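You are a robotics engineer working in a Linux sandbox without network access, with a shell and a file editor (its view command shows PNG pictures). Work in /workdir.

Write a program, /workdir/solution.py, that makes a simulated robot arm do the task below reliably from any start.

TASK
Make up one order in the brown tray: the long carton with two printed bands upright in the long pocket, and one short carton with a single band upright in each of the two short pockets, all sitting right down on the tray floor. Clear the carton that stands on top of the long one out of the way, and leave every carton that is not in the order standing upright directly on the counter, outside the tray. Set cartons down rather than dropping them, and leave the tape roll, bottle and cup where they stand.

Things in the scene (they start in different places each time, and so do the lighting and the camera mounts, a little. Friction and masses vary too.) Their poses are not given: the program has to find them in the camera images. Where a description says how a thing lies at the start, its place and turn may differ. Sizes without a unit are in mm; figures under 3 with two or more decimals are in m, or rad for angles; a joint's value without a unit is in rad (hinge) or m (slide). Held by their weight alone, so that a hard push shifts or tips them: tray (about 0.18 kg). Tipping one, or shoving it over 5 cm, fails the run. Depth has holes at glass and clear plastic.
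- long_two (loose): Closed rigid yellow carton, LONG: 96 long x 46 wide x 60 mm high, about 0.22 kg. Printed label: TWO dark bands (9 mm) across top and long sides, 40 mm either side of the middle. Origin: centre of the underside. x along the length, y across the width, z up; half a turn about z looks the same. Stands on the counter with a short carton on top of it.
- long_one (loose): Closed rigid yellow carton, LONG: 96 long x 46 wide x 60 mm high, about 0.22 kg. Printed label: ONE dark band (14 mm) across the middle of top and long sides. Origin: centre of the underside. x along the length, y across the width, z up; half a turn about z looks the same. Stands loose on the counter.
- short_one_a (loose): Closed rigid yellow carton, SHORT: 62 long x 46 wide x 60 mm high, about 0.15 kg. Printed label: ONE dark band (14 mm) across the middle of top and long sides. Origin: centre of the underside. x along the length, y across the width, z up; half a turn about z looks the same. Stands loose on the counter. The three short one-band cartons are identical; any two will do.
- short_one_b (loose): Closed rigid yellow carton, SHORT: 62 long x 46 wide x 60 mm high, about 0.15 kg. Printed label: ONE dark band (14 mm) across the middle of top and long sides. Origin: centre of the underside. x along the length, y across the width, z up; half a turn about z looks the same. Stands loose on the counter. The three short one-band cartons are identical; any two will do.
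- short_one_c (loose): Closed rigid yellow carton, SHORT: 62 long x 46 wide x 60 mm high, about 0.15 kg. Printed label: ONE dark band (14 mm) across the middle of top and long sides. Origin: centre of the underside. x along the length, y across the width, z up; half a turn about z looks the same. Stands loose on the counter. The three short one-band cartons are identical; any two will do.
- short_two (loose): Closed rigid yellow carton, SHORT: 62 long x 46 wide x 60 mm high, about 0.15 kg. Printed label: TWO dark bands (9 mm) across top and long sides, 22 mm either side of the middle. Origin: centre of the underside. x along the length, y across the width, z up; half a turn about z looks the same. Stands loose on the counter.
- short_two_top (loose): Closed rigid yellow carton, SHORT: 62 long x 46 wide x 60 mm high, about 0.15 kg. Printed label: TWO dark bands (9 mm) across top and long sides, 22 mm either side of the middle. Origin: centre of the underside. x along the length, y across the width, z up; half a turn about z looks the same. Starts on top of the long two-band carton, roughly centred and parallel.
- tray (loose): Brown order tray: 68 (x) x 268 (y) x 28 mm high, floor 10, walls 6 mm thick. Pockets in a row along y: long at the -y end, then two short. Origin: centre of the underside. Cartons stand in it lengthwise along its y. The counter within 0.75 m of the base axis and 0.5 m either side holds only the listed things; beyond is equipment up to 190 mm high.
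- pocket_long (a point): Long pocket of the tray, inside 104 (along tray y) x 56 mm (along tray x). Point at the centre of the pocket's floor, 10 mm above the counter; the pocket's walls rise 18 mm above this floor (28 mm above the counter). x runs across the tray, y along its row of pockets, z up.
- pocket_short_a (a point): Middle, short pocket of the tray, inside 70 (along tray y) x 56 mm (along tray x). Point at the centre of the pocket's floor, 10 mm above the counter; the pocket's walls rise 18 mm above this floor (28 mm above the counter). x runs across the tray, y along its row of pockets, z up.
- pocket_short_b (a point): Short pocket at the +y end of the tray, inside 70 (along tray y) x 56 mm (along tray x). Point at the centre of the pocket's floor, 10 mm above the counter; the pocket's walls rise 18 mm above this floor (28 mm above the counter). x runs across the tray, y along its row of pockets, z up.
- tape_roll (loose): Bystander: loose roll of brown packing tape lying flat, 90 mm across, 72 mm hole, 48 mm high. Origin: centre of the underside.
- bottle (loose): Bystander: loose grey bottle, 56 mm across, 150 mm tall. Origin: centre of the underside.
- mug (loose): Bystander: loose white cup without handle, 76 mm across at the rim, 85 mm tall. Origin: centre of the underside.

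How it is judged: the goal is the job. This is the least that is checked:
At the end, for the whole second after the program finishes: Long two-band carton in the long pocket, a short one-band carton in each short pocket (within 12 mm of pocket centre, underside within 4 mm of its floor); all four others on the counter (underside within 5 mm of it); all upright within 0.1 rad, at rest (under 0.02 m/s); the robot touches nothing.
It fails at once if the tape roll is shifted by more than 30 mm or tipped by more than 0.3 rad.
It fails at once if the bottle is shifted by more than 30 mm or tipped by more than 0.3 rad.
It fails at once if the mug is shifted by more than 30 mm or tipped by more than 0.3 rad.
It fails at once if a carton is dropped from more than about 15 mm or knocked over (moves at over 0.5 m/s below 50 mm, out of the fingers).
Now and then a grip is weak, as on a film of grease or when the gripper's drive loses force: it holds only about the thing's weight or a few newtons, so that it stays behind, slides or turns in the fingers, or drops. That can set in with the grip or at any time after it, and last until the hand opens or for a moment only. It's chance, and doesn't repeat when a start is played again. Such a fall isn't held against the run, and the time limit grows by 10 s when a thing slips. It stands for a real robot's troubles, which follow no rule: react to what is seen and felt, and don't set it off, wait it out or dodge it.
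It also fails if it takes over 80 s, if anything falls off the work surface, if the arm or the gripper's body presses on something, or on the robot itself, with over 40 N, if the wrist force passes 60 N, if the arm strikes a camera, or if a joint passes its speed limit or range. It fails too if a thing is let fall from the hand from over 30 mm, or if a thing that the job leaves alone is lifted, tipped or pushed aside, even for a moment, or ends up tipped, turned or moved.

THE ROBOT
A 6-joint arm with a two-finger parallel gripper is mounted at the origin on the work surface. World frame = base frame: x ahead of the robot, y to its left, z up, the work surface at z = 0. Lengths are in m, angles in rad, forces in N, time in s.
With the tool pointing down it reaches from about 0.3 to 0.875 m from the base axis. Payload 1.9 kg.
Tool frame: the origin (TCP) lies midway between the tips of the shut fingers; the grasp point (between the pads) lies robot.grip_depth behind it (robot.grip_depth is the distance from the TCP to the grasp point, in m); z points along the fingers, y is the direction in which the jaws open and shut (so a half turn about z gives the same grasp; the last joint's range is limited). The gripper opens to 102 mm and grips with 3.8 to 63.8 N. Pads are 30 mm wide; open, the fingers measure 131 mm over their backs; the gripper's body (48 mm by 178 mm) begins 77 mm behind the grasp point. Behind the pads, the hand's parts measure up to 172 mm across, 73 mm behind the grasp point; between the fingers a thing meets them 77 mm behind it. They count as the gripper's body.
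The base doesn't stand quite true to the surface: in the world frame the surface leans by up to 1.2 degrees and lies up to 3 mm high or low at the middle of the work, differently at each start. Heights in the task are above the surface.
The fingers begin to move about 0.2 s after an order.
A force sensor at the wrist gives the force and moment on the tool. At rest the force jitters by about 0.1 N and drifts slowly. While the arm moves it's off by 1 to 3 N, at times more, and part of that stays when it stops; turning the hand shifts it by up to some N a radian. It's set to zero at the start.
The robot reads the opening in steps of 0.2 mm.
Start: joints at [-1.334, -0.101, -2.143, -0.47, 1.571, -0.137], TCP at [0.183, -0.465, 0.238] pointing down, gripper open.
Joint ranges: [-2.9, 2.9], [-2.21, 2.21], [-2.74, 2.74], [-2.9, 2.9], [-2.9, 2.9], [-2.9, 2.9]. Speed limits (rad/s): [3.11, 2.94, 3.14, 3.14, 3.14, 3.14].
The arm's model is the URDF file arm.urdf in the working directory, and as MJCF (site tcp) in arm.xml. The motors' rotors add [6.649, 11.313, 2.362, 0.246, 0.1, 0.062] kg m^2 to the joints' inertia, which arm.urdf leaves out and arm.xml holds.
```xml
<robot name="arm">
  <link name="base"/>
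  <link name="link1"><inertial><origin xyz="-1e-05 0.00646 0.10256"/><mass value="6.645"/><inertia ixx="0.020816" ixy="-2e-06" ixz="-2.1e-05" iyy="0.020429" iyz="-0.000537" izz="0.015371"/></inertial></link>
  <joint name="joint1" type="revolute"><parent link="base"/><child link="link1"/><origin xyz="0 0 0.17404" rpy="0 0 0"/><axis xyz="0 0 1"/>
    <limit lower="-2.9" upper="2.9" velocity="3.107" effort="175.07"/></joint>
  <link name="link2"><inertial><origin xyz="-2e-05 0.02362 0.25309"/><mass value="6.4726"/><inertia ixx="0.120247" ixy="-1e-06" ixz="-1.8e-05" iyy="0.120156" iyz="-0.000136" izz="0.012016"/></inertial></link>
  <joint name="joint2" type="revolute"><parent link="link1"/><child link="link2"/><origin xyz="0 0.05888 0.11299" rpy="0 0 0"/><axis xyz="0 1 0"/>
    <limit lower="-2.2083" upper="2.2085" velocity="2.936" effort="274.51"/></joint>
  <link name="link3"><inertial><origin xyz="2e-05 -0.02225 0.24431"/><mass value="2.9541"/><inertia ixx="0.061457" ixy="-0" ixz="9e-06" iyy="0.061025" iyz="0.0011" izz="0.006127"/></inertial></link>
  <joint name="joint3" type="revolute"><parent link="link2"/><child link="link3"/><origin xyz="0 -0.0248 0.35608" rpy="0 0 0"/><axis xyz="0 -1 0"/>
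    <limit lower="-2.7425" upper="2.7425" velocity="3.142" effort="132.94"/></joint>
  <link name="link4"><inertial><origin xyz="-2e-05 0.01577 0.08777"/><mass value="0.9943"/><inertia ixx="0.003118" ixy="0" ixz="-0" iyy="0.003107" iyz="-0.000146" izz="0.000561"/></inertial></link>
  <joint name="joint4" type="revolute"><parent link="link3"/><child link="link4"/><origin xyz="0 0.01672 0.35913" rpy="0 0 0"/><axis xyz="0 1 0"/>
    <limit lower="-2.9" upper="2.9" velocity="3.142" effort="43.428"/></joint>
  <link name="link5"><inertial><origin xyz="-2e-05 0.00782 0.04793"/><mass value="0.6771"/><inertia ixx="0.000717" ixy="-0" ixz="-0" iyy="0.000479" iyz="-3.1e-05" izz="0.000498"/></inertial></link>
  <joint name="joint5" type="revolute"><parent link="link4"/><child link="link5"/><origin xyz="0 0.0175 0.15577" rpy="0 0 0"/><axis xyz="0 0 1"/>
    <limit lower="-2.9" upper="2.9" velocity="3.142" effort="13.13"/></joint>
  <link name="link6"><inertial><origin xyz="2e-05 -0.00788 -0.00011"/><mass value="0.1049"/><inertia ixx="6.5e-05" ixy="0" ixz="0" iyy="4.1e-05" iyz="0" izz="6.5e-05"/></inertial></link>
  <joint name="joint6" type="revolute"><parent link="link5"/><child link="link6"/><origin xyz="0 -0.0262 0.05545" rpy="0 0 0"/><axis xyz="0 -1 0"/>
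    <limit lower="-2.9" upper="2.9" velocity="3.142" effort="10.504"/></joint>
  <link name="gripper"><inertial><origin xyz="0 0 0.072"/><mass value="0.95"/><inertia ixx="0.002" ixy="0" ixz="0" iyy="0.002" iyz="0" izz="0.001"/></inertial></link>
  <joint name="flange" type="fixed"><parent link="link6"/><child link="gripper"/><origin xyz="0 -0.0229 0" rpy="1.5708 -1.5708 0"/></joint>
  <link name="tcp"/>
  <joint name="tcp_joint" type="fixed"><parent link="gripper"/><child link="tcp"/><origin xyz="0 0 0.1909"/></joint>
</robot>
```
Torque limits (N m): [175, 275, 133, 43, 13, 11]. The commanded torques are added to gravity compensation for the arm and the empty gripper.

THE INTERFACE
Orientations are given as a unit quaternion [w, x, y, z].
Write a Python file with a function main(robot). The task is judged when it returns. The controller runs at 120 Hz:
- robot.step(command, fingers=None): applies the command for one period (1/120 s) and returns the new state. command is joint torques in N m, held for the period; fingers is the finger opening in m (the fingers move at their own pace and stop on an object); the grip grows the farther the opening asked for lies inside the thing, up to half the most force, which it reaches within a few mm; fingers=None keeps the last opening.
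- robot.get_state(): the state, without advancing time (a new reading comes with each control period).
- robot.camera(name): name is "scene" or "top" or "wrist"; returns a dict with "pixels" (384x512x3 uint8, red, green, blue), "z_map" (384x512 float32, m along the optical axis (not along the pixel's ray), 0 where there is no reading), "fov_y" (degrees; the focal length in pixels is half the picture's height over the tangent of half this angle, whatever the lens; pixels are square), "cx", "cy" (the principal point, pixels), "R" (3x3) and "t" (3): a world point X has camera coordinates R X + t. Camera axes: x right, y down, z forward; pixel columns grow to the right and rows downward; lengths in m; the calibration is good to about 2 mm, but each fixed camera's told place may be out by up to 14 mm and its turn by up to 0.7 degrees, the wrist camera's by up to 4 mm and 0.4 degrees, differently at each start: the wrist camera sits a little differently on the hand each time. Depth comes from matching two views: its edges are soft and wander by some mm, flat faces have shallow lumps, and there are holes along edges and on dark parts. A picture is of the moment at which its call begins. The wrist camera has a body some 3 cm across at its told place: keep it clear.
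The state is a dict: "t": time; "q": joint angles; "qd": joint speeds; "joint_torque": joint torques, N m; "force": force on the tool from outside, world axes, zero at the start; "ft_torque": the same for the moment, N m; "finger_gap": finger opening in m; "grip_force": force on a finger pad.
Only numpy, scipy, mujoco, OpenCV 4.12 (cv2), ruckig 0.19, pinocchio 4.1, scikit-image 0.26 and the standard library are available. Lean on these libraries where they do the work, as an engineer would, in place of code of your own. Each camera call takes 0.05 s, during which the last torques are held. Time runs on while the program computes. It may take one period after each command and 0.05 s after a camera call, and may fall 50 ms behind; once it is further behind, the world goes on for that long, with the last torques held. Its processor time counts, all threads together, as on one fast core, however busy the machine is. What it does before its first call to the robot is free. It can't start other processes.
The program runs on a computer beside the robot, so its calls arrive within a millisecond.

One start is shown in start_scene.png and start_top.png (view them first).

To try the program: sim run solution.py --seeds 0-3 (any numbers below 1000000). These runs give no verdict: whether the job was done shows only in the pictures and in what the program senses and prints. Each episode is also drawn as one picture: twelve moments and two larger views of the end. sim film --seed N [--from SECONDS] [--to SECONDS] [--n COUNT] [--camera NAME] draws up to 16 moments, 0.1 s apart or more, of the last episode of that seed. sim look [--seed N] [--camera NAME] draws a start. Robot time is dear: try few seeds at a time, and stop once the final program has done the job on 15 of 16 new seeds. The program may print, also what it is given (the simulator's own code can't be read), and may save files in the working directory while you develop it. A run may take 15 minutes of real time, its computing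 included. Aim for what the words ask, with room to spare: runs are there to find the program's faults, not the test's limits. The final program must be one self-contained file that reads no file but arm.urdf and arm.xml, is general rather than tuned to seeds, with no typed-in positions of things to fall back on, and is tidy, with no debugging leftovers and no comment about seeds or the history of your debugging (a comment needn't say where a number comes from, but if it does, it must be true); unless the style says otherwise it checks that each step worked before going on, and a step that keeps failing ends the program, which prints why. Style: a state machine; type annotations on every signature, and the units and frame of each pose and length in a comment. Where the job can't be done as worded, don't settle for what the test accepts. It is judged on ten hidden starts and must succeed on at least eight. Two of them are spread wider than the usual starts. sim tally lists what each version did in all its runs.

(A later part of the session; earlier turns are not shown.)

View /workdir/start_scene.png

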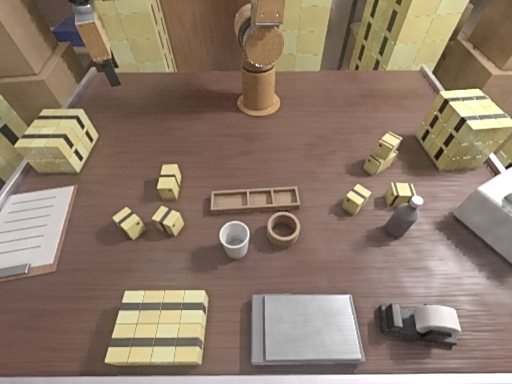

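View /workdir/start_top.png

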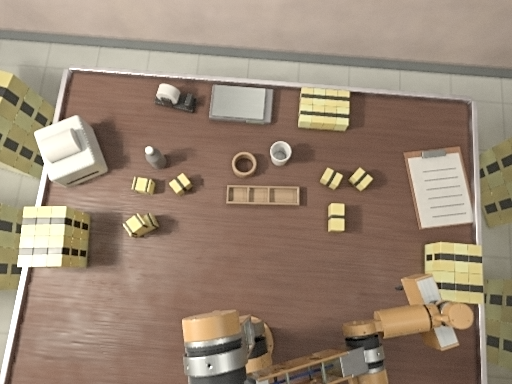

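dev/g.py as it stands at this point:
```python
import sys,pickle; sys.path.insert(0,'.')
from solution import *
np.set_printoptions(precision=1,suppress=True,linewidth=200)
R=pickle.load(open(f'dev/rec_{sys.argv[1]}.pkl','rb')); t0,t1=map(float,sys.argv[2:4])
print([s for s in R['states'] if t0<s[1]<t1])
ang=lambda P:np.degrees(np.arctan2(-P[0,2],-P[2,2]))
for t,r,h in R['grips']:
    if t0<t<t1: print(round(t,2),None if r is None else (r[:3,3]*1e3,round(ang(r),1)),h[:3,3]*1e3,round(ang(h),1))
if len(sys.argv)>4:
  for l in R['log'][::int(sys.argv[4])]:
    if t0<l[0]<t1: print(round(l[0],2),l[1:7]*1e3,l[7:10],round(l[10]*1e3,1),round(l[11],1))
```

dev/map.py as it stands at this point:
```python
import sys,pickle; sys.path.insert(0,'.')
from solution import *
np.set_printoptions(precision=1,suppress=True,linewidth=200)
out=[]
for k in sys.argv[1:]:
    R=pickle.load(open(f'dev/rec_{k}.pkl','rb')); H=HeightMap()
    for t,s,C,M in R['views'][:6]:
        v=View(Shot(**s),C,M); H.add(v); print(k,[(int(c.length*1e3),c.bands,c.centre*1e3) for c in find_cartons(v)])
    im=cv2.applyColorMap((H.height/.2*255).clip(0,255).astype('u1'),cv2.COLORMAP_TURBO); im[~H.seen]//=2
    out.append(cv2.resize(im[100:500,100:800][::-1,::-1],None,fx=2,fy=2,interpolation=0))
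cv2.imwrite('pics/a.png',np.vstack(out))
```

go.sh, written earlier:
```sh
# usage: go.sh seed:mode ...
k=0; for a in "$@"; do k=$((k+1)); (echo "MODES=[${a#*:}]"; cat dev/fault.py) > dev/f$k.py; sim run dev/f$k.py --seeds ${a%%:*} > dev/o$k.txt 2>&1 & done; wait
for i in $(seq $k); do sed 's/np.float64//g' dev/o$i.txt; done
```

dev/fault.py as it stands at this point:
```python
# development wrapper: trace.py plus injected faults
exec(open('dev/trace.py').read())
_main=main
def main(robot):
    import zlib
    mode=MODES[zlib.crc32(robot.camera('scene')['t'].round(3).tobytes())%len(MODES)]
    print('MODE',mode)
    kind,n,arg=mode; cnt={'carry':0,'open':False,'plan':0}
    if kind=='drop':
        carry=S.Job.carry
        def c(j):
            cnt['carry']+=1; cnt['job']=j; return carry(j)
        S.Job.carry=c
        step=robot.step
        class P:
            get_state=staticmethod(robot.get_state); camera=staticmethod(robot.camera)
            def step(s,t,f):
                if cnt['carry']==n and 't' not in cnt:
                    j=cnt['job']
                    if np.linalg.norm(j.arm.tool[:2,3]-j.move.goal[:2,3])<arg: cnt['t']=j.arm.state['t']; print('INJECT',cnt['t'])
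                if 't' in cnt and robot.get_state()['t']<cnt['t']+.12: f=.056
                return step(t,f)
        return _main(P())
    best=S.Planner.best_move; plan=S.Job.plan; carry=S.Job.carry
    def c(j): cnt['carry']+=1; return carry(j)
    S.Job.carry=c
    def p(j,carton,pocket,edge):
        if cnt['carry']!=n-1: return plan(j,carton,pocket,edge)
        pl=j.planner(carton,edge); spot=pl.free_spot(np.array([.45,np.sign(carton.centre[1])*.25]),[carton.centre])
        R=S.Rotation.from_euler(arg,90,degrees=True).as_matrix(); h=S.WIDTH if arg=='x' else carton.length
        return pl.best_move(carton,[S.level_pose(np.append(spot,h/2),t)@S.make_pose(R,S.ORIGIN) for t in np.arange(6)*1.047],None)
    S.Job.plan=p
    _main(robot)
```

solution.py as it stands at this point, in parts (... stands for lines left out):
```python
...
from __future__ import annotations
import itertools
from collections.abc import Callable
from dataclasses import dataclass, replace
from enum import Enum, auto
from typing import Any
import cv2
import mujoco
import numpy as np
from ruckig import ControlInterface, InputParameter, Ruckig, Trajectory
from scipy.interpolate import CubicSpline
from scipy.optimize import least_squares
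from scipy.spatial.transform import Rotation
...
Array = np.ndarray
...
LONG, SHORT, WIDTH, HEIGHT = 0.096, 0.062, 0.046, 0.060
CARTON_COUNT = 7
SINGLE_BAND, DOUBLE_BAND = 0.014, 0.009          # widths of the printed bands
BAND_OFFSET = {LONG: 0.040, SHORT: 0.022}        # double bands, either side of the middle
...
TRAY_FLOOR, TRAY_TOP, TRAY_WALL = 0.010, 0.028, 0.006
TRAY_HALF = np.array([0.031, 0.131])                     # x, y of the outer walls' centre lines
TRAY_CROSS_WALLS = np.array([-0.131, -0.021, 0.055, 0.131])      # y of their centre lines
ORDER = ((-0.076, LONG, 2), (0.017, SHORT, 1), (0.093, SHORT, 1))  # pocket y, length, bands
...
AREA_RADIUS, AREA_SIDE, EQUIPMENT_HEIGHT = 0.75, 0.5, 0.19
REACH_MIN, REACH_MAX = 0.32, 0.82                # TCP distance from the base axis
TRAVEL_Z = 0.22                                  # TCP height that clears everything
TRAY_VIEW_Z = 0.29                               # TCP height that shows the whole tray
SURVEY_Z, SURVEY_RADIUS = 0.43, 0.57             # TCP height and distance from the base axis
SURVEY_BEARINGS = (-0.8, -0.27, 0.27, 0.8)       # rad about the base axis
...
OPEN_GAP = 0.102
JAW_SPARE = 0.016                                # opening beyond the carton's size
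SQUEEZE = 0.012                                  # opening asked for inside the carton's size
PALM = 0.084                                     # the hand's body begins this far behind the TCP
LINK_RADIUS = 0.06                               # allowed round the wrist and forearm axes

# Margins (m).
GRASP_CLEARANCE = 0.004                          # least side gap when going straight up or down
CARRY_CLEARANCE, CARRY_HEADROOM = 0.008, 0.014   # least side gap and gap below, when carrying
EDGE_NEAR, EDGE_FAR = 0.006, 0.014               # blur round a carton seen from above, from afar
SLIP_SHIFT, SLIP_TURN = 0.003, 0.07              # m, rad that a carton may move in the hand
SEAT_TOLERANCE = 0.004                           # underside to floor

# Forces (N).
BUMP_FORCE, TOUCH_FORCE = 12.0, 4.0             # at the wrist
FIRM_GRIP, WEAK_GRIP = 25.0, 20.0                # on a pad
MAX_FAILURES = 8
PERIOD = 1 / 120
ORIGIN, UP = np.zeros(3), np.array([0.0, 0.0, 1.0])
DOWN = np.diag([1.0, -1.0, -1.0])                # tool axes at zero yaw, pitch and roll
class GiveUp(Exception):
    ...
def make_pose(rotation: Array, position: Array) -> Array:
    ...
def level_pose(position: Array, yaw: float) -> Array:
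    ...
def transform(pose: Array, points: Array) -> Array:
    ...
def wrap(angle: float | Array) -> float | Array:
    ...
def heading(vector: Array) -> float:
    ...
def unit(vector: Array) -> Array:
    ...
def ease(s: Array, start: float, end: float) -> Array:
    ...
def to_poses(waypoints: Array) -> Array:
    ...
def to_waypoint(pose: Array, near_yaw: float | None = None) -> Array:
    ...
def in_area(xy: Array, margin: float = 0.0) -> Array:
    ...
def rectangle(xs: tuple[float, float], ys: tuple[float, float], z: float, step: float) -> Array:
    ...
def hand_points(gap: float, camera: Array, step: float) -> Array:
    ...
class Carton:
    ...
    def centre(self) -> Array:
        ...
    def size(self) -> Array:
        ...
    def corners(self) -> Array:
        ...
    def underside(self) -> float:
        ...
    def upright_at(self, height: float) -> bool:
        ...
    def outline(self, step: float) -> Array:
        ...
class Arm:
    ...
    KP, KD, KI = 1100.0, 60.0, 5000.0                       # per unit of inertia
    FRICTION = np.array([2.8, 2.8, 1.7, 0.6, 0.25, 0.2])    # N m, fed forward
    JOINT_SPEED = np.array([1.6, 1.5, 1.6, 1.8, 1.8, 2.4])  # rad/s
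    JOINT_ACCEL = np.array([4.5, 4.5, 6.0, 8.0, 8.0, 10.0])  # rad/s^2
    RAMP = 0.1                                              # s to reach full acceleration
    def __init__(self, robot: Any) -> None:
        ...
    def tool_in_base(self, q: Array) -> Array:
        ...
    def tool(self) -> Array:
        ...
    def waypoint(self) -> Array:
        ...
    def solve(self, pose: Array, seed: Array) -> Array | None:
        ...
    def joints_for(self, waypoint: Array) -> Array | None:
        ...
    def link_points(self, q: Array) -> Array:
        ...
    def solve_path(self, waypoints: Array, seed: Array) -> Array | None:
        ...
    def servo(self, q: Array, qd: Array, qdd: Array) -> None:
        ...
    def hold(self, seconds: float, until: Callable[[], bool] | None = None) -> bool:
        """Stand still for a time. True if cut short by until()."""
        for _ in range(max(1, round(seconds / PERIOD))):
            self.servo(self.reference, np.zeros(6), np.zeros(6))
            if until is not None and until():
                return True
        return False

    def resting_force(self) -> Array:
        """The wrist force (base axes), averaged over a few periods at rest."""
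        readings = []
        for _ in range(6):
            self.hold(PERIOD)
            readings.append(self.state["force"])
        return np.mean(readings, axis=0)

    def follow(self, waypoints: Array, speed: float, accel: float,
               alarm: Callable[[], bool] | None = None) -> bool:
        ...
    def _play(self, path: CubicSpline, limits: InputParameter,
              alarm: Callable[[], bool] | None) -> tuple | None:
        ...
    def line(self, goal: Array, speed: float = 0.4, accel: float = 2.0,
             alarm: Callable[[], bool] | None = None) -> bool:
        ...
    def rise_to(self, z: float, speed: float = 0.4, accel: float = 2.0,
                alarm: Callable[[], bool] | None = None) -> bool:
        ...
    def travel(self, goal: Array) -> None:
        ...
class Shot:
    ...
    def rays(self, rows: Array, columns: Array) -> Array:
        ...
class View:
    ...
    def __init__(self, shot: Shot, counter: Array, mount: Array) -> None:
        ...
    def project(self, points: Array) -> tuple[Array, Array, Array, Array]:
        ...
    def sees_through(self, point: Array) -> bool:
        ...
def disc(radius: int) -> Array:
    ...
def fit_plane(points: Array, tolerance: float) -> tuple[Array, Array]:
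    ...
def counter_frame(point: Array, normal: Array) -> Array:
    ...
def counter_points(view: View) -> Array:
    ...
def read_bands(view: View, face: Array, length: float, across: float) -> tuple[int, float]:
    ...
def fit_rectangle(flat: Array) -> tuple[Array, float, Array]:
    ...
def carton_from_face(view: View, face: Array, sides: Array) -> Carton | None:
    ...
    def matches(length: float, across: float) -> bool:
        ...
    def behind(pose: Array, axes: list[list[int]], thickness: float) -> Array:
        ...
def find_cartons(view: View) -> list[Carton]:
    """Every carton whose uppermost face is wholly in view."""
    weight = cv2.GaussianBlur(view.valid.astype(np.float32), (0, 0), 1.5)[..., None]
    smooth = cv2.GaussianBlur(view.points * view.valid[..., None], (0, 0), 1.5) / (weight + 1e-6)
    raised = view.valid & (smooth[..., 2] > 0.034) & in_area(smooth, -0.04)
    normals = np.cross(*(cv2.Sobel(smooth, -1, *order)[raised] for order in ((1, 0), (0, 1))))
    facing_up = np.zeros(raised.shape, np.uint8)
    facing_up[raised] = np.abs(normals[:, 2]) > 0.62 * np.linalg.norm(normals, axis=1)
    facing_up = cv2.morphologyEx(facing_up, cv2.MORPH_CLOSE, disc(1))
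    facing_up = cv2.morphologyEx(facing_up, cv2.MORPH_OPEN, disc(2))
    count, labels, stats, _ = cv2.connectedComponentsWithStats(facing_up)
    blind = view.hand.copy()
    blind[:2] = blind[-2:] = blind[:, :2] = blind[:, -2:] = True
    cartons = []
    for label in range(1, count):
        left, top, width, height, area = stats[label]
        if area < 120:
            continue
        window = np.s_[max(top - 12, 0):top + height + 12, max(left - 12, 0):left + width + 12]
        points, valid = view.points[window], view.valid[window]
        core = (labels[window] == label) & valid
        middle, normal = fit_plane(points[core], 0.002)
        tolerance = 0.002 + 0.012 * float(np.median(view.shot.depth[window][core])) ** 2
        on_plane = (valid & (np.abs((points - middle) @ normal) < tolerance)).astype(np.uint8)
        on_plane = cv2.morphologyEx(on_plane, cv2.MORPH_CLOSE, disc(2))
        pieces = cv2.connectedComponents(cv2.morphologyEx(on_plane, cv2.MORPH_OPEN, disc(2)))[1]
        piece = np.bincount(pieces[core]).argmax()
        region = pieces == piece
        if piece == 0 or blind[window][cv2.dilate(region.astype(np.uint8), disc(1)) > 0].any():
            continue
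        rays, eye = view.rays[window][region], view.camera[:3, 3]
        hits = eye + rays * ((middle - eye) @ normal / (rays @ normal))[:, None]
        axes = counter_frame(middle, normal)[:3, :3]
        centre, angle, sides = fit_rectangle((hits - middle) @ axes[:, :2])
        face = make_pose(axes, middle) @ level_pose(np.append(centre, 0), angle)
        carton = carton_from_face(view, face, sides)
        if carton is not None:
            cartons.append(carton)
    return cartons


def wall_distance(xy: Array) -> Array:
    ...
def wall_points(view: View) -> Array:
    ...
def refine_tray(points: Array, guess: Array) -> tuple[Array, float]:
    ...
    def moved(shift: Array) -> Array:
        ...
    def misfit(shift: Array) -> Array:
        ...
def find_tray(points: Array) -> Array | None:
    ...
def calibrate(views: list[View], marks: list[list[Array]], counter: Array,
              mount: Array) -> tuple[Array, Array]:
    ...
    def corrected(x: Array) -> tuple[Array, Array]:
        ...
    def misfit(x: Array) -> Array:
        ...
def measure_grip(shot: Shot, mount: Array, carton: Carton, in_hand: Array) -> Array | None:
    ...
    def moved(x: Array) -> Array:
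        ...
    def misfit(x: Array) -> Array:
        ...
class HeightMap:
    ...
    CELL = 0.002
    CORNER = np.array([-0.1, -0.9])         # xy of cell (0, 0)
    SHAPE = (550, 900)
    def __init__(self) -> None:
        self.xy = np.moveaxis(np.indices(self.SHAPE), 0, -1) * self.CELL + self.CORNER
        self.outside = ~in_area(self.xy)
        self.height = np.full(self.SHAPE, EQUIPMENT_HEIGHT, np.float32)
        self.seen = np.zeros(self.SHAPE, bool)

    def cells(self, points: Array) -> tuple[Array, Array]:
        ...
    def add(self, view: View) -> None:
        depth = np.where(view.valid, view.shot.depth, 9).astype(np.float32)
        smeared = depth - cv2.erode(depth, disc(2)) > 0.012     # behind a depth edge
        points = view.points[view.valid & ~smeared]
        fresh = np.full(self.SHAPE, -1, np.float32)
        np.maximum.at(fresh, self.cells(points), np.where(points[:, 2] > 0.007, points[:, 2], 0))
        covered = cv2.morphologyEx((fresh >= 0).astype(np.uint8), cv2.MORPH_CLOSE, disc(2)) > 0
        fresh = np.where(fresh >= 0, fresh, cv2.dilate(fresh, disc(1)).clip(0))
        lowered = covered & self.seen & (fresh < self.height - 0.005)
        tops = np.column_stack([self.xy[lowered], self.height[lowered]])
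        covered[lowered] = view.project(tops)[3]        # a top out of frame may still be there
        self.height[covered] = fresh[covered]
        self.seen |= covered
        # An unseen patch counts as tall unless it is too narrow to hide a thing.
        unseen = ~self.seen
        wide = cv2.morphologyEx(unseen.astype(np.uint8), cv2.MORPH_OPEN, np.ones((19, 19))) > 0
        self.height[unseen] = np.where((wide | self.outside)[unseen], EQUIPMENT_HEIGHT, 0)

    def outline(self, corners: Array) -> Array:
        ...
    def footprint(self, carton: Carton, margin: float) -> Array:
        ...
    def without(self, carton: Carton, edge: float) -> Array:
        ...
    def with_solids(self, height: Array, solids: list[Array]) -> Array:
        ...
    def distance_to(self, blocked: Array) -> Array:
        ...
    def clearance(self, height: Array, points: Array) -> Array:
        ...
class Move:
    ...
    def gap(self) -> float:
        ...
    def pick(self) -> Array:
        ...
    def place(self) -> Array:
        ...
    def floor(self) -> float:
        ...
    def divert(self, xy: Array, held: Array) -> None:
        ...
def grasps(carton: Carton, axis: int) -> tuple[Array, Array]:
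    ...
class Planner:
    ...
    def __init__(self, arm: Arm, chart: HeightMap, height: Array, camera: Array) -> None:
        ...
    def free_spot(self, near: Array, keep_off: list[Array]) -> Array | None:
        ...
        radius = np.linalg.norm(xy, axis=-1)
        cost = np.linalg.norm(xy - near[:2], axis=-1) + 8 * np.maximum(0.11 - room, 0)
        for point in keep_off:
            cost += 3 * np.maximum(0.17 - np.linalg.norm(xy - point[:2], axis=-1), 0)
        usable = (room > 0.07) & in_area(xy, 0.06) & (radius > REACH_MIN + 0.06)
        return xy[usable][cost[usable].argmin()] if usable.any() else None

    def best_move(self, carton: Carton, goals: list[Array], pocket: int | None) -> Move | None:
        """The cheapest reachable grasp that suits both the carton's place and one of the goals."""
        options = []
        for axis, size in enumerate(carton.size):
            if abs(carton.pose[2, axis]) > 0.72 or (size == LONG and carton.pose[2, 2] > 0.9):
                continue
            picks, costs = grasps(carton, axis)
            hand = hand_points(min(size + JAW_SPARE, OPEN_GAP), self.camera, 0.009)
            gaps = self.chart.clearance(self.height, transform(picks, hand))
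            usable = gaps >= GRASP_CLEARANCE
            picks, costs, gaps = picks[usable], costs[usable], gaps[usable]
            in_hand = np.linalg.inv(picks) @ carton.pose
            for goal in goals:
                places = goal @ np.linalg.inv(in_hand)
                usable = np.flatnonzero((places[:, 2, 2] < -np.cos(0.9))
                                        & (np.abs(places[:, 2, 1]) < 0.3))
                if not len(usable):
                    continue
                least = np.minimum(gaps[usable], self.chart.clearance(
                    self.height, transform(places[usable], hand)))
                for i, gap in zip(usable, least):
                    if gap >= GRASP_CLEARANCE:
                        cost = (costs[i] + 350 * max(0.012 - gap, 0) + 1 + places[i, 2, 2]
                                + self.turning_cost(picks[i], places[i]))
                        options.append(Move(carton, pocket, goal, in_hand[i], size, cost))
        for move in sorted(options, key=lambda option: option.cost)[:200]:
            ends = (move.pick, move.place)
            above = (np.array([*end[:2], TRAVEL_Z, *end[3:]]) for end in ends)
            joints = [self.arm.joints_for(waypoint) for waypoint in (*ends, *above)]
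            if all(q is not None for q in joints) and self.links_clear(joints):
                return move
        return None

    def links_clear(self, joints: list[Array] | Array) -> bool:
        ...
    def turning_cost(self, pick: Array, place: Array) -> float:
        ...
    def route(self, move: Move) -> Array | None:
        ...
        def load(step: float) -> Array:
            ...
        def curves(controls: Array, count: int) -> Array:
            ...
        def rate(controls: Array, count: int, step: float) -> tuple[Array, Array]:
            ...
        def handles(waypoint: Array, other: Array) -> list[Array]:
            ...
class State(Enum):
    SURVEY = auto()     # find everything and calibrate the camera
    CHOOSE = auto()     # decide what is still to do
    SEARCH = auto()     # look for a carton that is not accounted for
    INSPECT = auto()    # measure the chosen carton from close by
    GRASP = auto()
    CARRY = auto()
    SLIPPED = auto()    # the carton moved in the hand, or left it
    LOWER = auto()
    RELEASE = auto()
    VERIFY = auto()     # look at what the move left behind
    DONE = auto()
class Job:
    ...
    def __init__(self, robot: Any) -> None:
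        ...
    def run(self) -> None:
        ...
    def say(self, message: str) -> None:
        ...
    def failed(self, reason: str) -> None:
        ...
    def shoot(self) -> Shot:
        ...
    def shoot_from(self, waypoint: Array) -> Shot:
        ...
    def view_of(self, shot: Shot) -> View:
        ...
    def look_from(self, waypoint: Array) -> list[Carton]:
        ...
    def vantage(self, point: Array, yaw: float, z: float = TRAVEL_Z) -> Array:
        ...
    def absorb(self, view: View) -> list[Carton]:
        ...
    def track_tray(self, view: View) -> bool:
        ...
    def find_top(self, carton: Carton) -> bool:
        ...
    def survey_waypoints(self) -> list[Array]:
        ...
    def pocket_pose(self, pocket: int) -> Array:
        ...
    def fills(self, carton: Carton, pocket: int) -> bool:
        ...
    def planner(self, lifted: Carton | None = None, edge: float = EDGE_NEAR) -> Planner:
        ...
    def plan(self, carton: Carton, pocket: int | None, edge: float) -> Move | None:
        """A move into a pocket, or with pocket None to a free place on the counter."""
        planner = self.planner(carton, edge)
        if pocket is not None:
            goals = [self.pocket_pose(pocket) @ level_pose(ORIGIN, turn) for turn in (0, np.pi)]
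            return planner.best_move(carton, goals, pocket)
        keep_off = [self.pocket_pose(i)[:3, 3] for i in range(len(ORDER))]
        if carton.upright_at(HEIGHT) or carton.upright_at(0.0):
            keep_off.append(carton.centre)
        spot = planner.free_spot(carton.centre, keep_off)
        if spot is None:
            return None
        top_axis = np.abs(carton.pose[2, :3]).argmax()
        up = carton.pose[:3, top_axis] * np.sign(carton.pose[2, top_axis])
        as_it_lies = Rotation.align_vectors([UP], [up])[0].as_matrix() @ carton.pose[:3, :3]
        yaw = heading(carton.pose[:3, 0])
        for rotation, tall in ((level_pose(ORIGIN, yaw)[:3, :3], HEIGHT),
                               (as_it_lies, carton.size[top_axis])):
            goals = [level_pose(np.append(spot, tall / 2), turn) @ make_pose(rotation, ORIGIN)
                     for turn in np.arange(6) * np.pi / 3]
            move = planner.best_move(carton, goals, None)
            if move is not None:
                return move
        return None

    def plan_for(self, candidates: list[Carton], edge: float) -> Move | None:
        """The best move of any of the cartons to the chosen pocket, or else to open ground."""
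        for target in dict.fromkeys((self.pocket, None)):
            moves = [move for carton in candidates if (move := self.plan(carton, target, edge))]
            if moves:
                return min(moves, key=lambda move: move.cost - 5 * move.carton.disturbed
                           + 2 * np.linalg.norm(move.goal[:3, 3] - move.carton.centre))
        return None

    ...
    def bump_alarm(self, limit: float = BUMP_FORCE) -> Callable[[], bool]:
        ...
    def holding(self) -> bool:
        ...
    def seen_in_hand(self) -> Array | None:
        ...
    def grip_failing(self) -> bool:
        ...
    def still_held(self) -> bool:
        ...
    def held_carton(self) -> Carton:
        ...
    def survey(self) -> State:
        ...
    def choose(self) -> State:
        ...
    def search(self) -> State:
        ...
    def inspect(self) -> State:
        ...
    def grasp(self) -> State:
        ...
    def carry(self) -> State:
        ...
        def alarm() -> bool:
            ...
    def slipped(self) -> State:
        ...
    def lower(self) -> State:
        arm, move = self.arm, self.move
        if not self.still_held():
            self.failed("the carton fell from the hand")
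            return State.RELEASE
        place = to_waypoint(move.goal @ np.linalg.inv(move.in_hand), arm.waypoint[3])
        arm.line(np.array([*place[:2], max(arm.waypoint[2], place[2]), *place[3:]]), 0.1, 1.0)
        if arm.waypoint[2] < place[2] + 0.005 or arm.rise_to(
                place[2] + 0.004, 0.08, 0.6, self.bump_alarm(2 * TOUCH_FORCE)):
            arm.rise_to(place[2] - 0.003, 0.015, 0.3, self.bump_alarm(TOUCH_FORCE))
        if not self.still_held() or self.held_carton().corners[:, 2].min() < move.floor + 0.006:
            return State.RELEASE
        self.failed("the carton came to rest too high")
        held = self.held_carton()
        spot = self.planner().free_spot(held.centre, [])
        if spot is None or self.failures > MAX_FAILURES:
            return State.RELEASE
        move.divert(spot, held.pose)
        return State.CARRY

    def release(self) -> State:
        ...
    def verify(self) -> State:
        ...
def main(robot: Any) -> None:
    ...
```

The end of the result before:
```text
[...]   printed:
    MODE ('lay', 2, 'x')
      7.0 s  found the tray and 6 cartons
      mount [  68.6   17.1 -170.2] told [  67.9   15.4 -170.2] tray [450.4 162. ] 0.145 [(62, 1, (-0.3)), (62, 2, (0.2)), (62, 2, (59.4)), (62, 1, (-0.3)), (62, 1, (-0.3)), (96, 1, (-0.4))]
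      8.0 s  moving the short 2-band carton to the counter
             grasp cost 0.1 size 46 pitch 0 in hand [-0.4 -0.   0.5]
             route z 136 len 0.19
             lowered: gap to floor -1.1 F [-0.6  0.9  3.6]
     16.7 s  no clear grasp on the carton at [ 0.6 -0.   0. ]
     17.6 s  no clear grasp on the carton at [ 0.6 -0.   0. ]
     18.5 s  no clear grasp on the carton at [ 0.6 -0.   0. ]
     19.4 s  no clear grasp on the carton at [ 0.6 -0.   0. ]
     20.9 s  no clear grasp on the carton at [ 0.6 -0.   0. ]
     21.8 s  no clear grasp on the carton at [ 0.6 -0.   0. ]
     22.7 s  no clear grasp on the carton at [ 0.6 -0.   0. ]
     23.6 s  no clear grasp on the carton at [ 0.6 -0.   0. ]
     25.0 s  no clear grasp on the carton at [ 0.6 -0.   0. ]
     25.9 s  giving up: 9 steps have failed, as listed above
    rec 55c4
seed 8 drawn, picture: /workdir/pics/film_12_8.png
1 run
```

```bash
cd /workdir; python dev/g.py 9ede 11 19 1000 | cut -c1-150;  python - <<'E'
import pickle,numpy as np
np.set_printoptions(precision=1,suppress=True,linewidth=200)
R=pickle.load(open('dev/rec_9ede.pkl','rb')); L=np.array(R['log']); k=np.abs(L[:,9]).argmax()
for l in L[k-60:k+30:3]: print(round(l[0],2),l[1:7]*1e3,l[7:12],l[12:18]*1e2)
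E
python dev/map.py 55c4 >/dev/null
```

View /workdir/pics/a.png

View /workdir/pics/film_10_5.png

```text
[('grasp', 11.31), ('carry', 15.77), ('lower', 18.89)]
11.31 (array([ 0.6, -0. ,  0.9]), np.float64(-46.1)) [ 0. -0.  0.] -44.9
11.51 (array([ 0.5, -0. ,  1. ]), np.float64(-46.3)) [ 0.6 -0.   0.9] -46.1
11.71 (array([ 0.5, -0. ,  1. ]), np.float64(-45.8)) [ 0.6 -0.   0.9] -46.1
11.91 (array([ 0.7, -0. ,  1. ]), np.float64(-46.1)) [ 0.6 -0.   0.9] -46.1
12.11 (array([ 0.5, -0. ,  0.9]), np.float64(-46.0)) [ 0.6 -0.   0.9] -46.1
12.31 (array([ 0.6, -0. ,  0.9]), np.float64(-45.9)) [ 0.6 -0.   0.9] -46.1
12.51 (array([ 0.6, -0. ,  1. ]), np.float64(-46.4)) [ 0.6 -0.   0.9] -46.1
12.71 (array([ 0.7, -0. ,  1. ]), np.float64(-46.0)) [ 0.6 -0.   0.9] -46.1
12.91 (array([ 0.7, -0. ,  1. ]), np.float64(-45.4)) [ 0.6 -0.   0.9] -46.1
13.11 (array([ 0.7, -0. ,  1. ]), np.float64(-45.8)) [ 0.6 -0.   0.9] -46.1
13.31 (array([ 0.7, -0. ,  0.9]), np.float64(-45.8)) [ 0.6 -0.   0.9] -46.1
13.51 (array([ 0.6, -0. ,  0.9]), np.float64(-46.3)) [ 0.6 -0.   0.9] -46.1
13.71 (array([ 0.7, -0. ,  1. ]), np.float64(-45.5)) [ 0.6 -0.   0.9] -46.1
13.91 (array([ 0.7, -0. ,  1.1]), np.float64(-45.9)) [ 0.6 -0.   0.9] -46.1
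14.11 (array([ 0.9, -0. ,  0.9]), np.float64(-45.2)) [ 0.6 -0.   0.9] -46.1
14.31 (array([ 0.9, -0. ,  1. ]), np.float64(-44.7)) [ 0.6 -0.   0.9] -46.1
14.51 (array([ 0.8, -0. ,  0.8]), np.float64(-45.4)) [ 0.6 -0.   0.9] -46.1
14.71 (array([ 0.9, -0. ,  0.9]), np.float64(-45.2)) [ 0.6 -0.   0.9] -46.1
14.91 (array([ 0.9, -0. ,  1. ]), np.float64(-45.3)) [ 0.6 -0.   0.9] -46.1
15.11 (array([ 0.9, -0. ,  1. ]), np.float64(-45.2)) [ 0.6 -0.   0.9] -46.1
15.31 (array([ 1., -0.,  1.]), np.float64(-44.7)) [ 0.6 -0.   0.9] -46.1
15.51 (array([ 1. , -0. ,  1.1]), np.float64(-45.3)) [ 0.6 -0.   0.9] -46.1
15.71 (array([ 0.9, -0. ,  1. ]), np.float64(-45.2)) [ 0.6 -0.   0.9] -46.1
15.77 (array([ 1.1, -0. ,  1. ]), np.float64(-45.1)) [ 0.6 -0.   0.9] -46.1
18.89 (array([ 1. , -0. ,  0.9]), np.float64(-44.8)) [ 1.1 -0.   1. ] -45.1
18.81 [ 0.   0.  -0.1  0.1  0.1  0.2] [ 0.4 -1.5 11.6] 61.9 31.8
18.58 [ 0.   0.1 -0.3 -0.4  0.   0. ] [ 0.9 -1.1 -1.4  0.1 31.8] [ 0.   0.3 -0.1 -0.4  0.   0. ]
18.61 [ 0.   0.1 -0.3 -0.6  0.   0.1] [ 0.7 -0.9 -1.2  0.1 31.8] [ 0.   0.9 -0.2 -1.1  0.   0. ]
18.63 [ 0.   0.1 -0.2 -0.6  0.   0.1] [ 0.4 -0.8 -1.4  0.1 31.8] [ 0.   1.7 -0.4 -2.2  0.   0. ]
18.66 [ 0.  -0.  -0.2 -0.4  0.   0.1] [ 0.6 -1.1 -1.6  0.1 31.8] [ 0.   2.3 -0.6 -2.9  0.   0. ]
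18.68 [ 0.  -0.1 -0.1 -0.1  0.   0.1] [ 0.5 -1.  -1.8  0.1 31.8] [ 0.   2.6 -0.6 -3.3  0.   0. ]
18.71 [ 0.  -0.1 -0.   0.   0.   0.1] [ 0.9 -0.8 -1.6  0.1 31.8] [ 0.   2.6 -0.6 -3.3  0.   0. ]
18.73 [ 0.  -0.1 -0.   0.2  0.   0.1] [ 0.8 -1.1 -1.5  0.1 31.8] [ 0.   2.6 -0.6 -3.3  0.   0. ]
18.76 [ 0.  -0.1 -0.   0.2  0.   0.1] [ 0.9 -1.2 -1.5  0.1 31.8] [ 0.   2.6 -0.6 -3.3  0.   0. ]
18.78 [ 0.  -0.1 -0.   0.2  0.   0.1] [ 0.9 -0.9 -1.7  0.1 31.8] [ 0.   2.6 -0.6 -3.3  0.   0. ]
18.81 [ 0.   0.  -0.1  0.1  0.1  0.2] [ 0.4 -1.5 11.6  0.1 31.8] [ 0.   2.6 -0.6 -3.3  0.   0. ]
18.83 [ 0.   0.4 -0.4 -0.7  0.1  0.5] [-1.7 -1.7 26.5  0.1 31.8] [ 0.   2.3 -0.6 -2.9  0.   0. ]
18.86 [ 0.   0.6 -0.6 -1.1  0.1  1.2] [-2.1 -1.5 27.7  0.1 31.8] [ 0.   0.9 -0.2 -1.1  0.   0. ]
18.88 [ 0.   0.6 -0.6 -1.1  0.1  1.8] [-1.9 -1.8 25.4  0.1 31.8] [ 0.  0. -0. -0.  0.  0.]
18.96 [ 0.   0.6 -0.6 -1.1  0.1  1.9] [-1.8 -1.5 25.1  0.1 31.8] [0. 0. 0. 0. 0. 0.]
18.98 [ 0.   0.6 -0.6 -1.1  0.1  1.9] [-1.7 -1.7 25.3  0.1 31.8] [0. 0. 0. 0. 0. 0.]
19.01 [ 0.   0.6 -0.6 -1.1  0.1  1.9] [-1.9 -1.7 25.2  0.1 31.8] [0. 0. 0. 0. 0. 0.]
19.03 [ 0.   0.6 -0.6 -1.1  0.1  1.9] [-1.7 -1.6 25.3  0.1 31.8] [0. 0. 0. 0. 0. 0.]
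19.06 [ 0.   0.5 -0.6 -1.1  0.1  1.9] [-2.  -1.6 26.2  0.1 31.8] [0. 0. 0. 0. 0. 0.]
19.08 [ 0.   0.5 -0.7 -1.1  0.1  1.9] [-2.  -2.  28.1  0.1 31.8] [0. 0. 0. 0. 0. 0.]
19.11 [ 0.   0.5 -0.7 -1.1  0.2  1.9] [-1.9 -2.  29.6  0.1 31.8] [0. 0. 0. 0. 0. 0.]
19.13 [ 0.   0.5 -0.7 -1.1  0.2  1.9] [-2.1 -1.9 29.9  0.1 31.8] [0. 0. 0. 0. 0. 0.]
19.16 [ 0.   0.  -0.4 -0.7  0.   1.2] [ 1.6 -1.5  0.1  0.1  0. ] [0. 0. 0. 0. 0. 0.]
19.18 [-0.  -0.3  0.1 -0.6  0.  -0.1] [ 0.4 -0.5 -0.1  0.1  0. ] [0. 0. 0. 0. 0. 0.]
19.21 [-0.  -0.4  0.3 -0.4  0.  -1.1] [ 0.8 -0.9  0.1  0.1  0. ] [0. 0. 0. 0. 0. 0.]
19.23 [-0.  -0.4  0.4 -0.3  0.  -1.6] [ 0.7 -0.9  0.2  0.1  0. ] [0. 0. 0. 0. 0. 0.]
19.26 [-0.1 -0.4  0.4 -0.3  0.  -1.8] [ 0.7 -1.1  0.1  0.1  0. ] [0. 0. 0. 0. 0. 0.]
19.28 [-0.1 -0.5  0.4 -0.1  0.  -1.8] [ 0.9 -0.8  0.1  0.1  0. ] [-0.  -0.5  0.1  0.6 -0.  -0. ]
19.31 [-0.1 -0.7  0.7  0.5  0.  -1.9] [ 0.6 -0.8 -1.1  0.1  0. ] [-0.  -3.1  0.7  3.8 -0.  -0. ]
19.33 [-0.1 -0.6  0.9  1.5 -0.  -1.9] [ 0.6 -1.  -1.6  0.1  0. ] [-0.1 -7.9  1.9  9.8 -0.1 -0.1]
19.36 [-0.1 -0.6  1.   2.2 -0.  -1.9] [ 1.  -0.5 -2.1  0.1  0. ] [ -0.2 -14.9   3.7  18.6  -0.1  -0.1]
```

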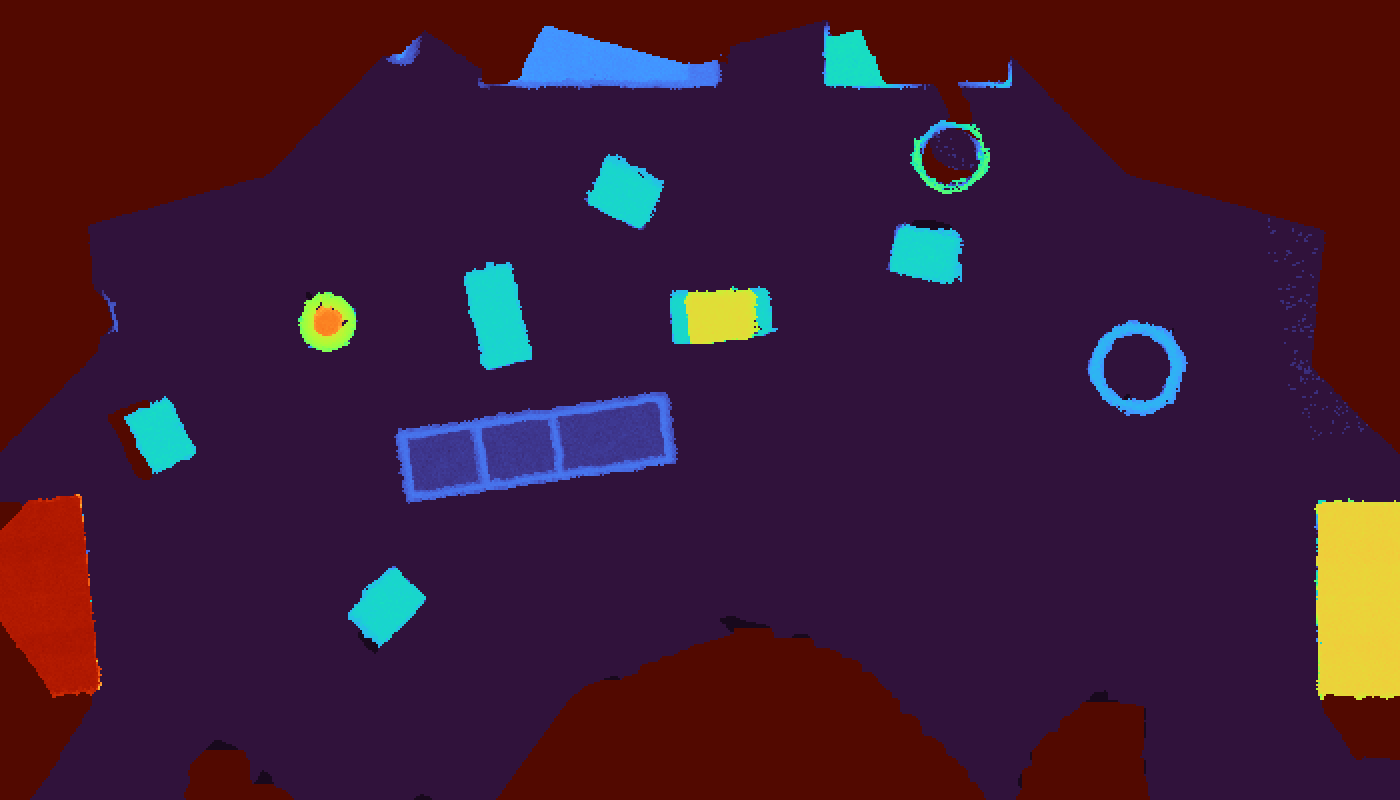

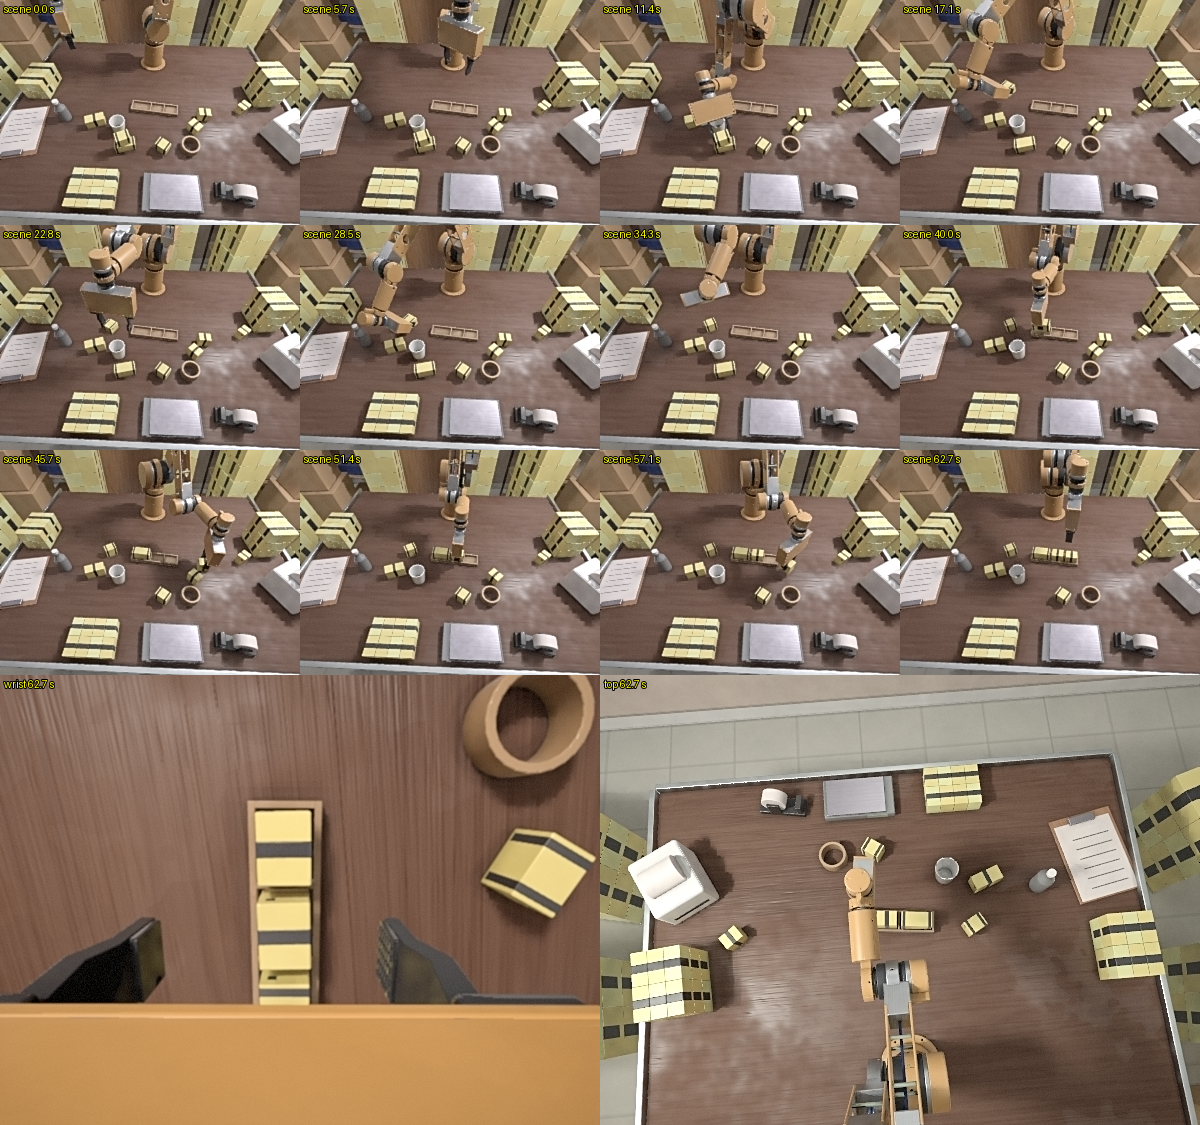

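```bash
cd /workdir; python - <<'E'
exec(open('dev/ed.py').read())
rep("        self.outside = ~in_area(self.xy)\n","")
rep("(wide | self.outside)[unseen]","wide[unseen]")
rep("in_area(smooth, -0.04)","in_area(smooth, -0.1)")
rep('''        if carton is not None:
            cartons''','''        if carton is not None and in_area(carton.centre, -0.04):
            cartons''')
rep("0.006, 0.014               #","0.008, 0.014               #")
between("        if arm.waypoint[2] < place[2] + 0.005 or","        if not self.still_held() or self.held",'''        rim = 0.0 if move.pocket is None else TRAY_TOP - TRAY_FLOOR
        stages = ((rim + 0.005, 0.15, BUMP_FORCE), (0.004, 0.04, 2 * TOUCH_FORCE),
                  (-0.003, 0.012, TOUCH_FORCE))         # m above the place, m/s, N
        for above, speed, force in stages:
            if arm.waypoint[2] > place[2] + above + 0.002 and not arm.rise_to(
                    place[2] + above, speed, 0.8, self.bump_alarm(force)):
                arm.relax()
                break
''')
rep('''    def resting_force(''','''    def relax(self) -> None:
        """Stop pressing on what the hand has met: hold the joints where they are."""
        self.reference = np.array(self.state["q"])
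        self.hold(PERIOD)

    def resting_force(''')
between("        keep_off = [self.pocket_pose(i)","    def plan_for",'''        pockets = [self.pocket_pose(i)[:3, 3] for i in range(len(ORDER))]
        upright = level_pose(ORIGIN, heading(carton.pose[:3, 0]))[:3, :3]
        top_axis = np.abs(carton.pose[2, :3]).argmax()
        if top_axis == 2:
            goals = planner.places(carton, upright, pockets + [carton.centre])
            return planner.best_move(carton, goals, None)
        move = planner.best_move(carton, planner.places(carton, upright, pockets), None)
        if move is not None:
            return move
        # No room to tilt the hand here: first take the toppled carton, as it lies, to where there is.
        up = carton.pose[:3, top_axis] * np.sign(carton.pose[2, top_axis])
        lying = Rotation.align_vectors([UP], [up])[0].as_matrix() @ carton.pose[:3, :3]
        keep_off = pockets + [carton.centre]
        standing = planner.places(carton, upright, keep_off)
        goals = [goal for goal in planner.places(carton, lying, keep_off)
                 if planner.best_move(replace(carton, pose=goal), standing, None)]
        return planner.best_move(carton, goals, None)

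''')
rep('''    def best_move(''','''    def places(self, carton: Carton, rotation: Array, keep_off: list[Array]) -> list[Array]:
        """Poses on a free spot for the carton lying flat with this rotation, at six headings."""
        spot = self.free_spot(carton.centre, keep_off)
        if spot is None:
            return []
        centre = np.append(spot, np.abs(rotation[2]) @ carton.size / 2)
        return [level_pose(centre, turn) @ make_pose(rotation, ORIGIN)
                for turn in np.arange(6) * np.pi / 3]

    def best_move(''')
open('solution.py','w').write(s)
t=open('dev/fault.py').read()
t=t.replace("+.12: f=.056","+.3: f=.058")
t=t.replace("        return pl.best_move(carton,[S.level_pose(np.append(spot,h/2),t)@S.make_pose(R,S.ORIGIN) for t in np.arange(6)*1.047],None)",
"""        c2=carton
        if arg=='x' and carton.length==S.LONG: carton.length=0.09600001; S.BAND_OFFSET[carton.length]=.04
        m=pl.best_move(carton,[S.level_pose(np.append(spot,h/2),t)@S.make_pose(R,S.ORIGIN) for t in np.arange(6)*1.047],None)
        carton.length=round(carton.length,4)
        return m""")
open('dev/fault.py','w').write(t)
E
bash dev/go.sh "1:('lay',2,'x')" "8:('lay',2,'y')" "9:('drop',3,0.04)" "10:('drop',2,0.045)"
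```

```text
seed 1: ran (66.62 s, 1.4 s of it while the program computed)
  peaks (forces smoothed over 0.04 s; joint_speed as a share of its limit): {'wrist_N': 3.18, 'joint_speed': 0.76}
  printed:
    MODE ('lay', 2, 'x')
      7.2 s  found the tray and 6 cartons
      mount [  69.5   17.9 -170.2] told [  67.9   15.4 -170.2] tray [444.  -30.3] 0.223 [(62, 2, (59.8)), (96, 1, (-0.0)), (62, 2, (0.1)), (62, 1, (0.0)), (62, 1, (-0.3)), (62, 1, (-0.2))]
      8.3 s  moving the short 2-band carton to the counter
             grasp cost 0.1 size 46 pitch 1 in hand [-0.5  0.   0.2]
             route z 105 len 0.35
             lowered: gap to floor -0.5 F [-1.1  0.2 -0.2]
     19.2 s  moving the long 2-band carton to the counter
     21.7 s  the fingers did not get a firm hold
             grasp cost 4.7 size 96 pitch -45 in hand [-9.2  0.   9.2]
     24.3 s  moving the long 2-band carton to the counter
     26.7 s  the fingers did not get a firm hold
             grasp cost 4.7 size 96 pitch -45 in hand [-9.2 -0.   9.2]
     29.3 s  moving the long 2-band carton to the counter
     31.8 s  the fingers did not get a firm hold
             grasp cost 4.7 size 96 pitch -45 in hand [-9.2  0.   9.2]
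     34.4 s  moving the long 2-band carton to the counter
     37.0 s  the fingers did not get a firm hold
             grasp cost 4.8 size 96 pitch -45 in hand [-9.2  0.   9.2]
     39.6 s  moving the long 2-band carton to the counter
     42.1 s  the fingers did not get a firm hold
             grasp cost 4.8 size 96 pitch -45 in hand [-9.2 -0.   9.2]
     44.8 s  moving the long 2-band carton to the counter
     47.3 s  the fingers did not get a firm hold
             grasp cost 4.8 size 96 pitch -45 in hand [-9.2  0.   9.2]
     50.0 s  moving the long 2-band carton to the counter
     52.4 s  the fingers did not get a firm hold
             grasp cost 4.7 size 96 pitch -45 in hand [-9.2  0.   9.2]
     55.1 s  moving the long 2-band carton to the counter
     57.6 s  the fingers did not get a firm hold
             grasp cost 4.8 size 96 pitch -45 in hand [-9.2 -0.   9.2]
     60.2 s  moving the long 2-band carton to the counter
     62.7 s  the fingers did not get a firm hold
             grasp cost 4.8 size 96 pitch -45 in hand [-9.2  0.   9.2]
     65.1 s  giving up: 9 steps have failed, as listed above
    rec 96bb
seed 1 drawn, picture: /workdir/pics/film_14_1.png
1 run
seed 8: ran (51.31 s, 0.76 s of it while the program computed)
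  peaks (forces smoothed over 0.04 s; joint_speed as a share of its limit): {'wrist_N': 4.19, 'joint_speed': 0.76}
  printed:
    MODE ('lay', 2, 'y')
      6.9 s  found the tray and 6 cartons
      mount [  68.6   17.  -170.2] told [  67.9   15.4 -170.2] tray [450.4 162. ] 0.146 [(62, 1, (-0.3)), (62, 2, (0.2)), (62, 2, (59.4)), (62, 1, (-0.3)), (62, 1, (-0.3)), (96, 1, (-0.3))]
      8.0 s  moving the short 2-band carton to the counter
             grasp cost 0.1 size 46 pitch 0 in hand [-0.6  0.   0.5]
             route z 105 len 0.21
             lowered: gap to floor -1.3 F [-0.1  0.6 -0.5]
     16.2 s  moving the long 2-band carton to the counter
             grasp cost 2.3 size 46 pitch 45 in hand [-0.1  0.  -0.2]
             route z 80 len 0.36
     18.8 s  the carton is slipping, or met something
             lowered: gap to floor 0.3 F [-0.1  0.3 -0.6]
     23.7 s  moving the long 2-band carton to pocket 0
             grasp cost 0.0 size 46 pitch 0 in hand [-0.6 -0.   0.5]
             route z 75 len 0.18
             lowered: gap to floor -0.9 F [-0.1  0.7  0.7]
     31.2 s  pocket 0 is filled
             seat mm [-0.5 -0.3 -0.5] yaw deg -0.5 tray [450.4 162. ]
     32.3 s  moving the short 1-band carton to pocket 1
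             grasp cost 0.1 size 46 pitch -0 in hand [-0.8  0.   0.3]
             route z 74 len 0.22
             lowered: gap to floor -1.0 F [ 0.1 -0.   1.2]
     39.9 s  pocket 1 is filled
             seat mm [-0.5 -0.6 -0.6] yaw deg -1.5 tray [450.4 162. ]
     41.0 s  moving the short 1-band carton to pocket 2
             grasp cost 0.1 size 46 pitch -0 in hand [-0.1  0.   0.4]
             route z 74 len 0.47
             lowered: gap to floor -1.0 F [0.  0.4 0.2]
     49.8 s  pocket 2 is filled
             seat mm [-0.1 -0.4 -0.5] yaw deg 1.9 tray [450.4 162. ]
     49.8 s  the order is made up
    rec 55c4
seed 8 drawn, picture: /workdir/pics/film_13_8.png
1 run
seed 9: ran (40.93 s, 0.72 s of it while the program computed)
  peaks (forces smoothed over 0.04 s; joint_speed as a share of its limit): {'wrist_N': 4.34, 'joint_speed': 0.76}
  printed:
    MODE ('drop', 3, 0.04)
      7.2 s  found the tray and 6 cartons
      mount [  68.7   13.9 -170.2] told [  67.9   15.4 -170.2] tray [510.2 -67.6] 0.139 [(96, 1, (-0.1)), (62, 1, (-0.3)), (62, 2, (59.8)), (62, 1, (0.0)), (62, 2, (0.2)), (62, 1, (-0.4))]
      8.4 s  moving the short 2-band carton to the counter
             grasp cost 0.1 size 46 pitch 1 in hand [-0.8  0.   0.5]
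             route z 107 len 0.17
             lowered: gap to floor -0.8 F [-0.2 -0.   0.3]
     16.5 s  moving the long 2-band carton to pocket 0
             grasp cost 0.1 size 46 pitch 0 in hand [-1.5  0.   0.5]
             route z 75 len 0.45
             lowered: gap to floor -1.2 F [-0.1 -0.7 -1.1]
     24.6 s  pocket 0 is filled
             seat mm [-0.9 -0.3 -0.6] yaw deg 1.0 tray [510.2 -67.6]
     25.6 s  moving the short 1-band carton to pocket 1
             grasp cost 0.2 size 46 pitch 0 in hand [-0.9  0.   0.5]
             route z 75 len 0.17
    INJECT 29.1
     29.4 s  the carton fell from the hand
     30.8 s  pocket 1 is filled
             seat mm [-1.7 -2.6 -0.5] yaw deg -0.2 tray [510.2 -67.6]
     32.0 s  moving the short 1-band carton to pocket 2
             grasp cost 0.1 size 46 pitch -0 in hand [-0.8  0.   0.3]
             route z 74 len 0.23
             lowered: gap to floor -0.8 F [-0.6 -0.5  2. ]
     39.4 s  pocket 2 is filled
             seat mm [-1.4 -0.5 -0.5] yaw deg 0.4 tray [510.2 -67.6]
     39.4 s  the order is made up
    rec 84da
seed 9 drawn, picture: /workdir/pics/film_15_9.png
1 run
seed 10: ran (43.85 s, 0.71 s of it while the program computed)
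  peaks (forces smoothed over 0.04 s; joint_speed as a share of its limit): {'wrist_N': 4.32, 'joint_speed': 0.76}
  printed:
    MODE ('drop', 2, 0.045)
      7.2 s  found the tray and 6 cartons
      mount [  70.4   17.4 -170.2] told [  67.9   15.4 -170.2] tray [499.9 -83. ] -0.175 [(62, 1, (-0.0)), (62, 2, (59.8)), (96, 1, (-0.2)), (62, 2, (-0.0)), (62, 1, (-0.1)), (62, 1, (-0.1))]
      8.9 s  moving the short 2-band carton to the counter
             grasp cost 0.1 size 46 pitch 0 in hand [-0.3 -0.   0.4]
             route z 106 len 0.31
             lowered: gap to floor -1.1 F [ 0.2 -0.3 -1.4]
     17.6 s  moving the long 2-band carton to pocket 0
             grasp cost 0.3 size 46 pitch 0 in hand [-0.9  0.   0.4]
             route z 74 len 0.34
    INJECT 22.4333
     22.7 s  the carton fell from the hand
     24.2 s  pocket 0 is filled
             seat mm [-3.2  0.8 -0.5] yaw deg 0.0 tray [499.9 -83. ]
     25.1 s  moving the short 1-band carton to pocket 1
             grasp cost 0.2 size 46 pitch -1 in hand [-0.5 -0.   0.1]
             route z 74 len 0.14
             lowered: gap to floor -1.0 F [ 0.1 -0.1 -0.1]
     32.5 s  pocket 1 is filled
             seat mm [-0.6 -0.6 -0.4] yaw deg -1.6 tray [499.9 -83. ]
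     33.7 s  moving the short 1-band carton to pocket 2
             grasp cost 0.2 size 46 pitch -1 in hand [-0.5  0.   0.2]
             route z 74 len 0.42
             lowered: gap to floor -0.4 F [0.2 0.1 0.3]
     42.3 s  pocket 2 is filled
             seat mm [-0.7 -0.8 -0.4] yaw deg 0.0 tray [499.9 -83. ]
     42.3 s  the order is made up
    rec 06a5
seed 10 drawn, picture: /workdir/pics/film_16_10.png
1 run
```

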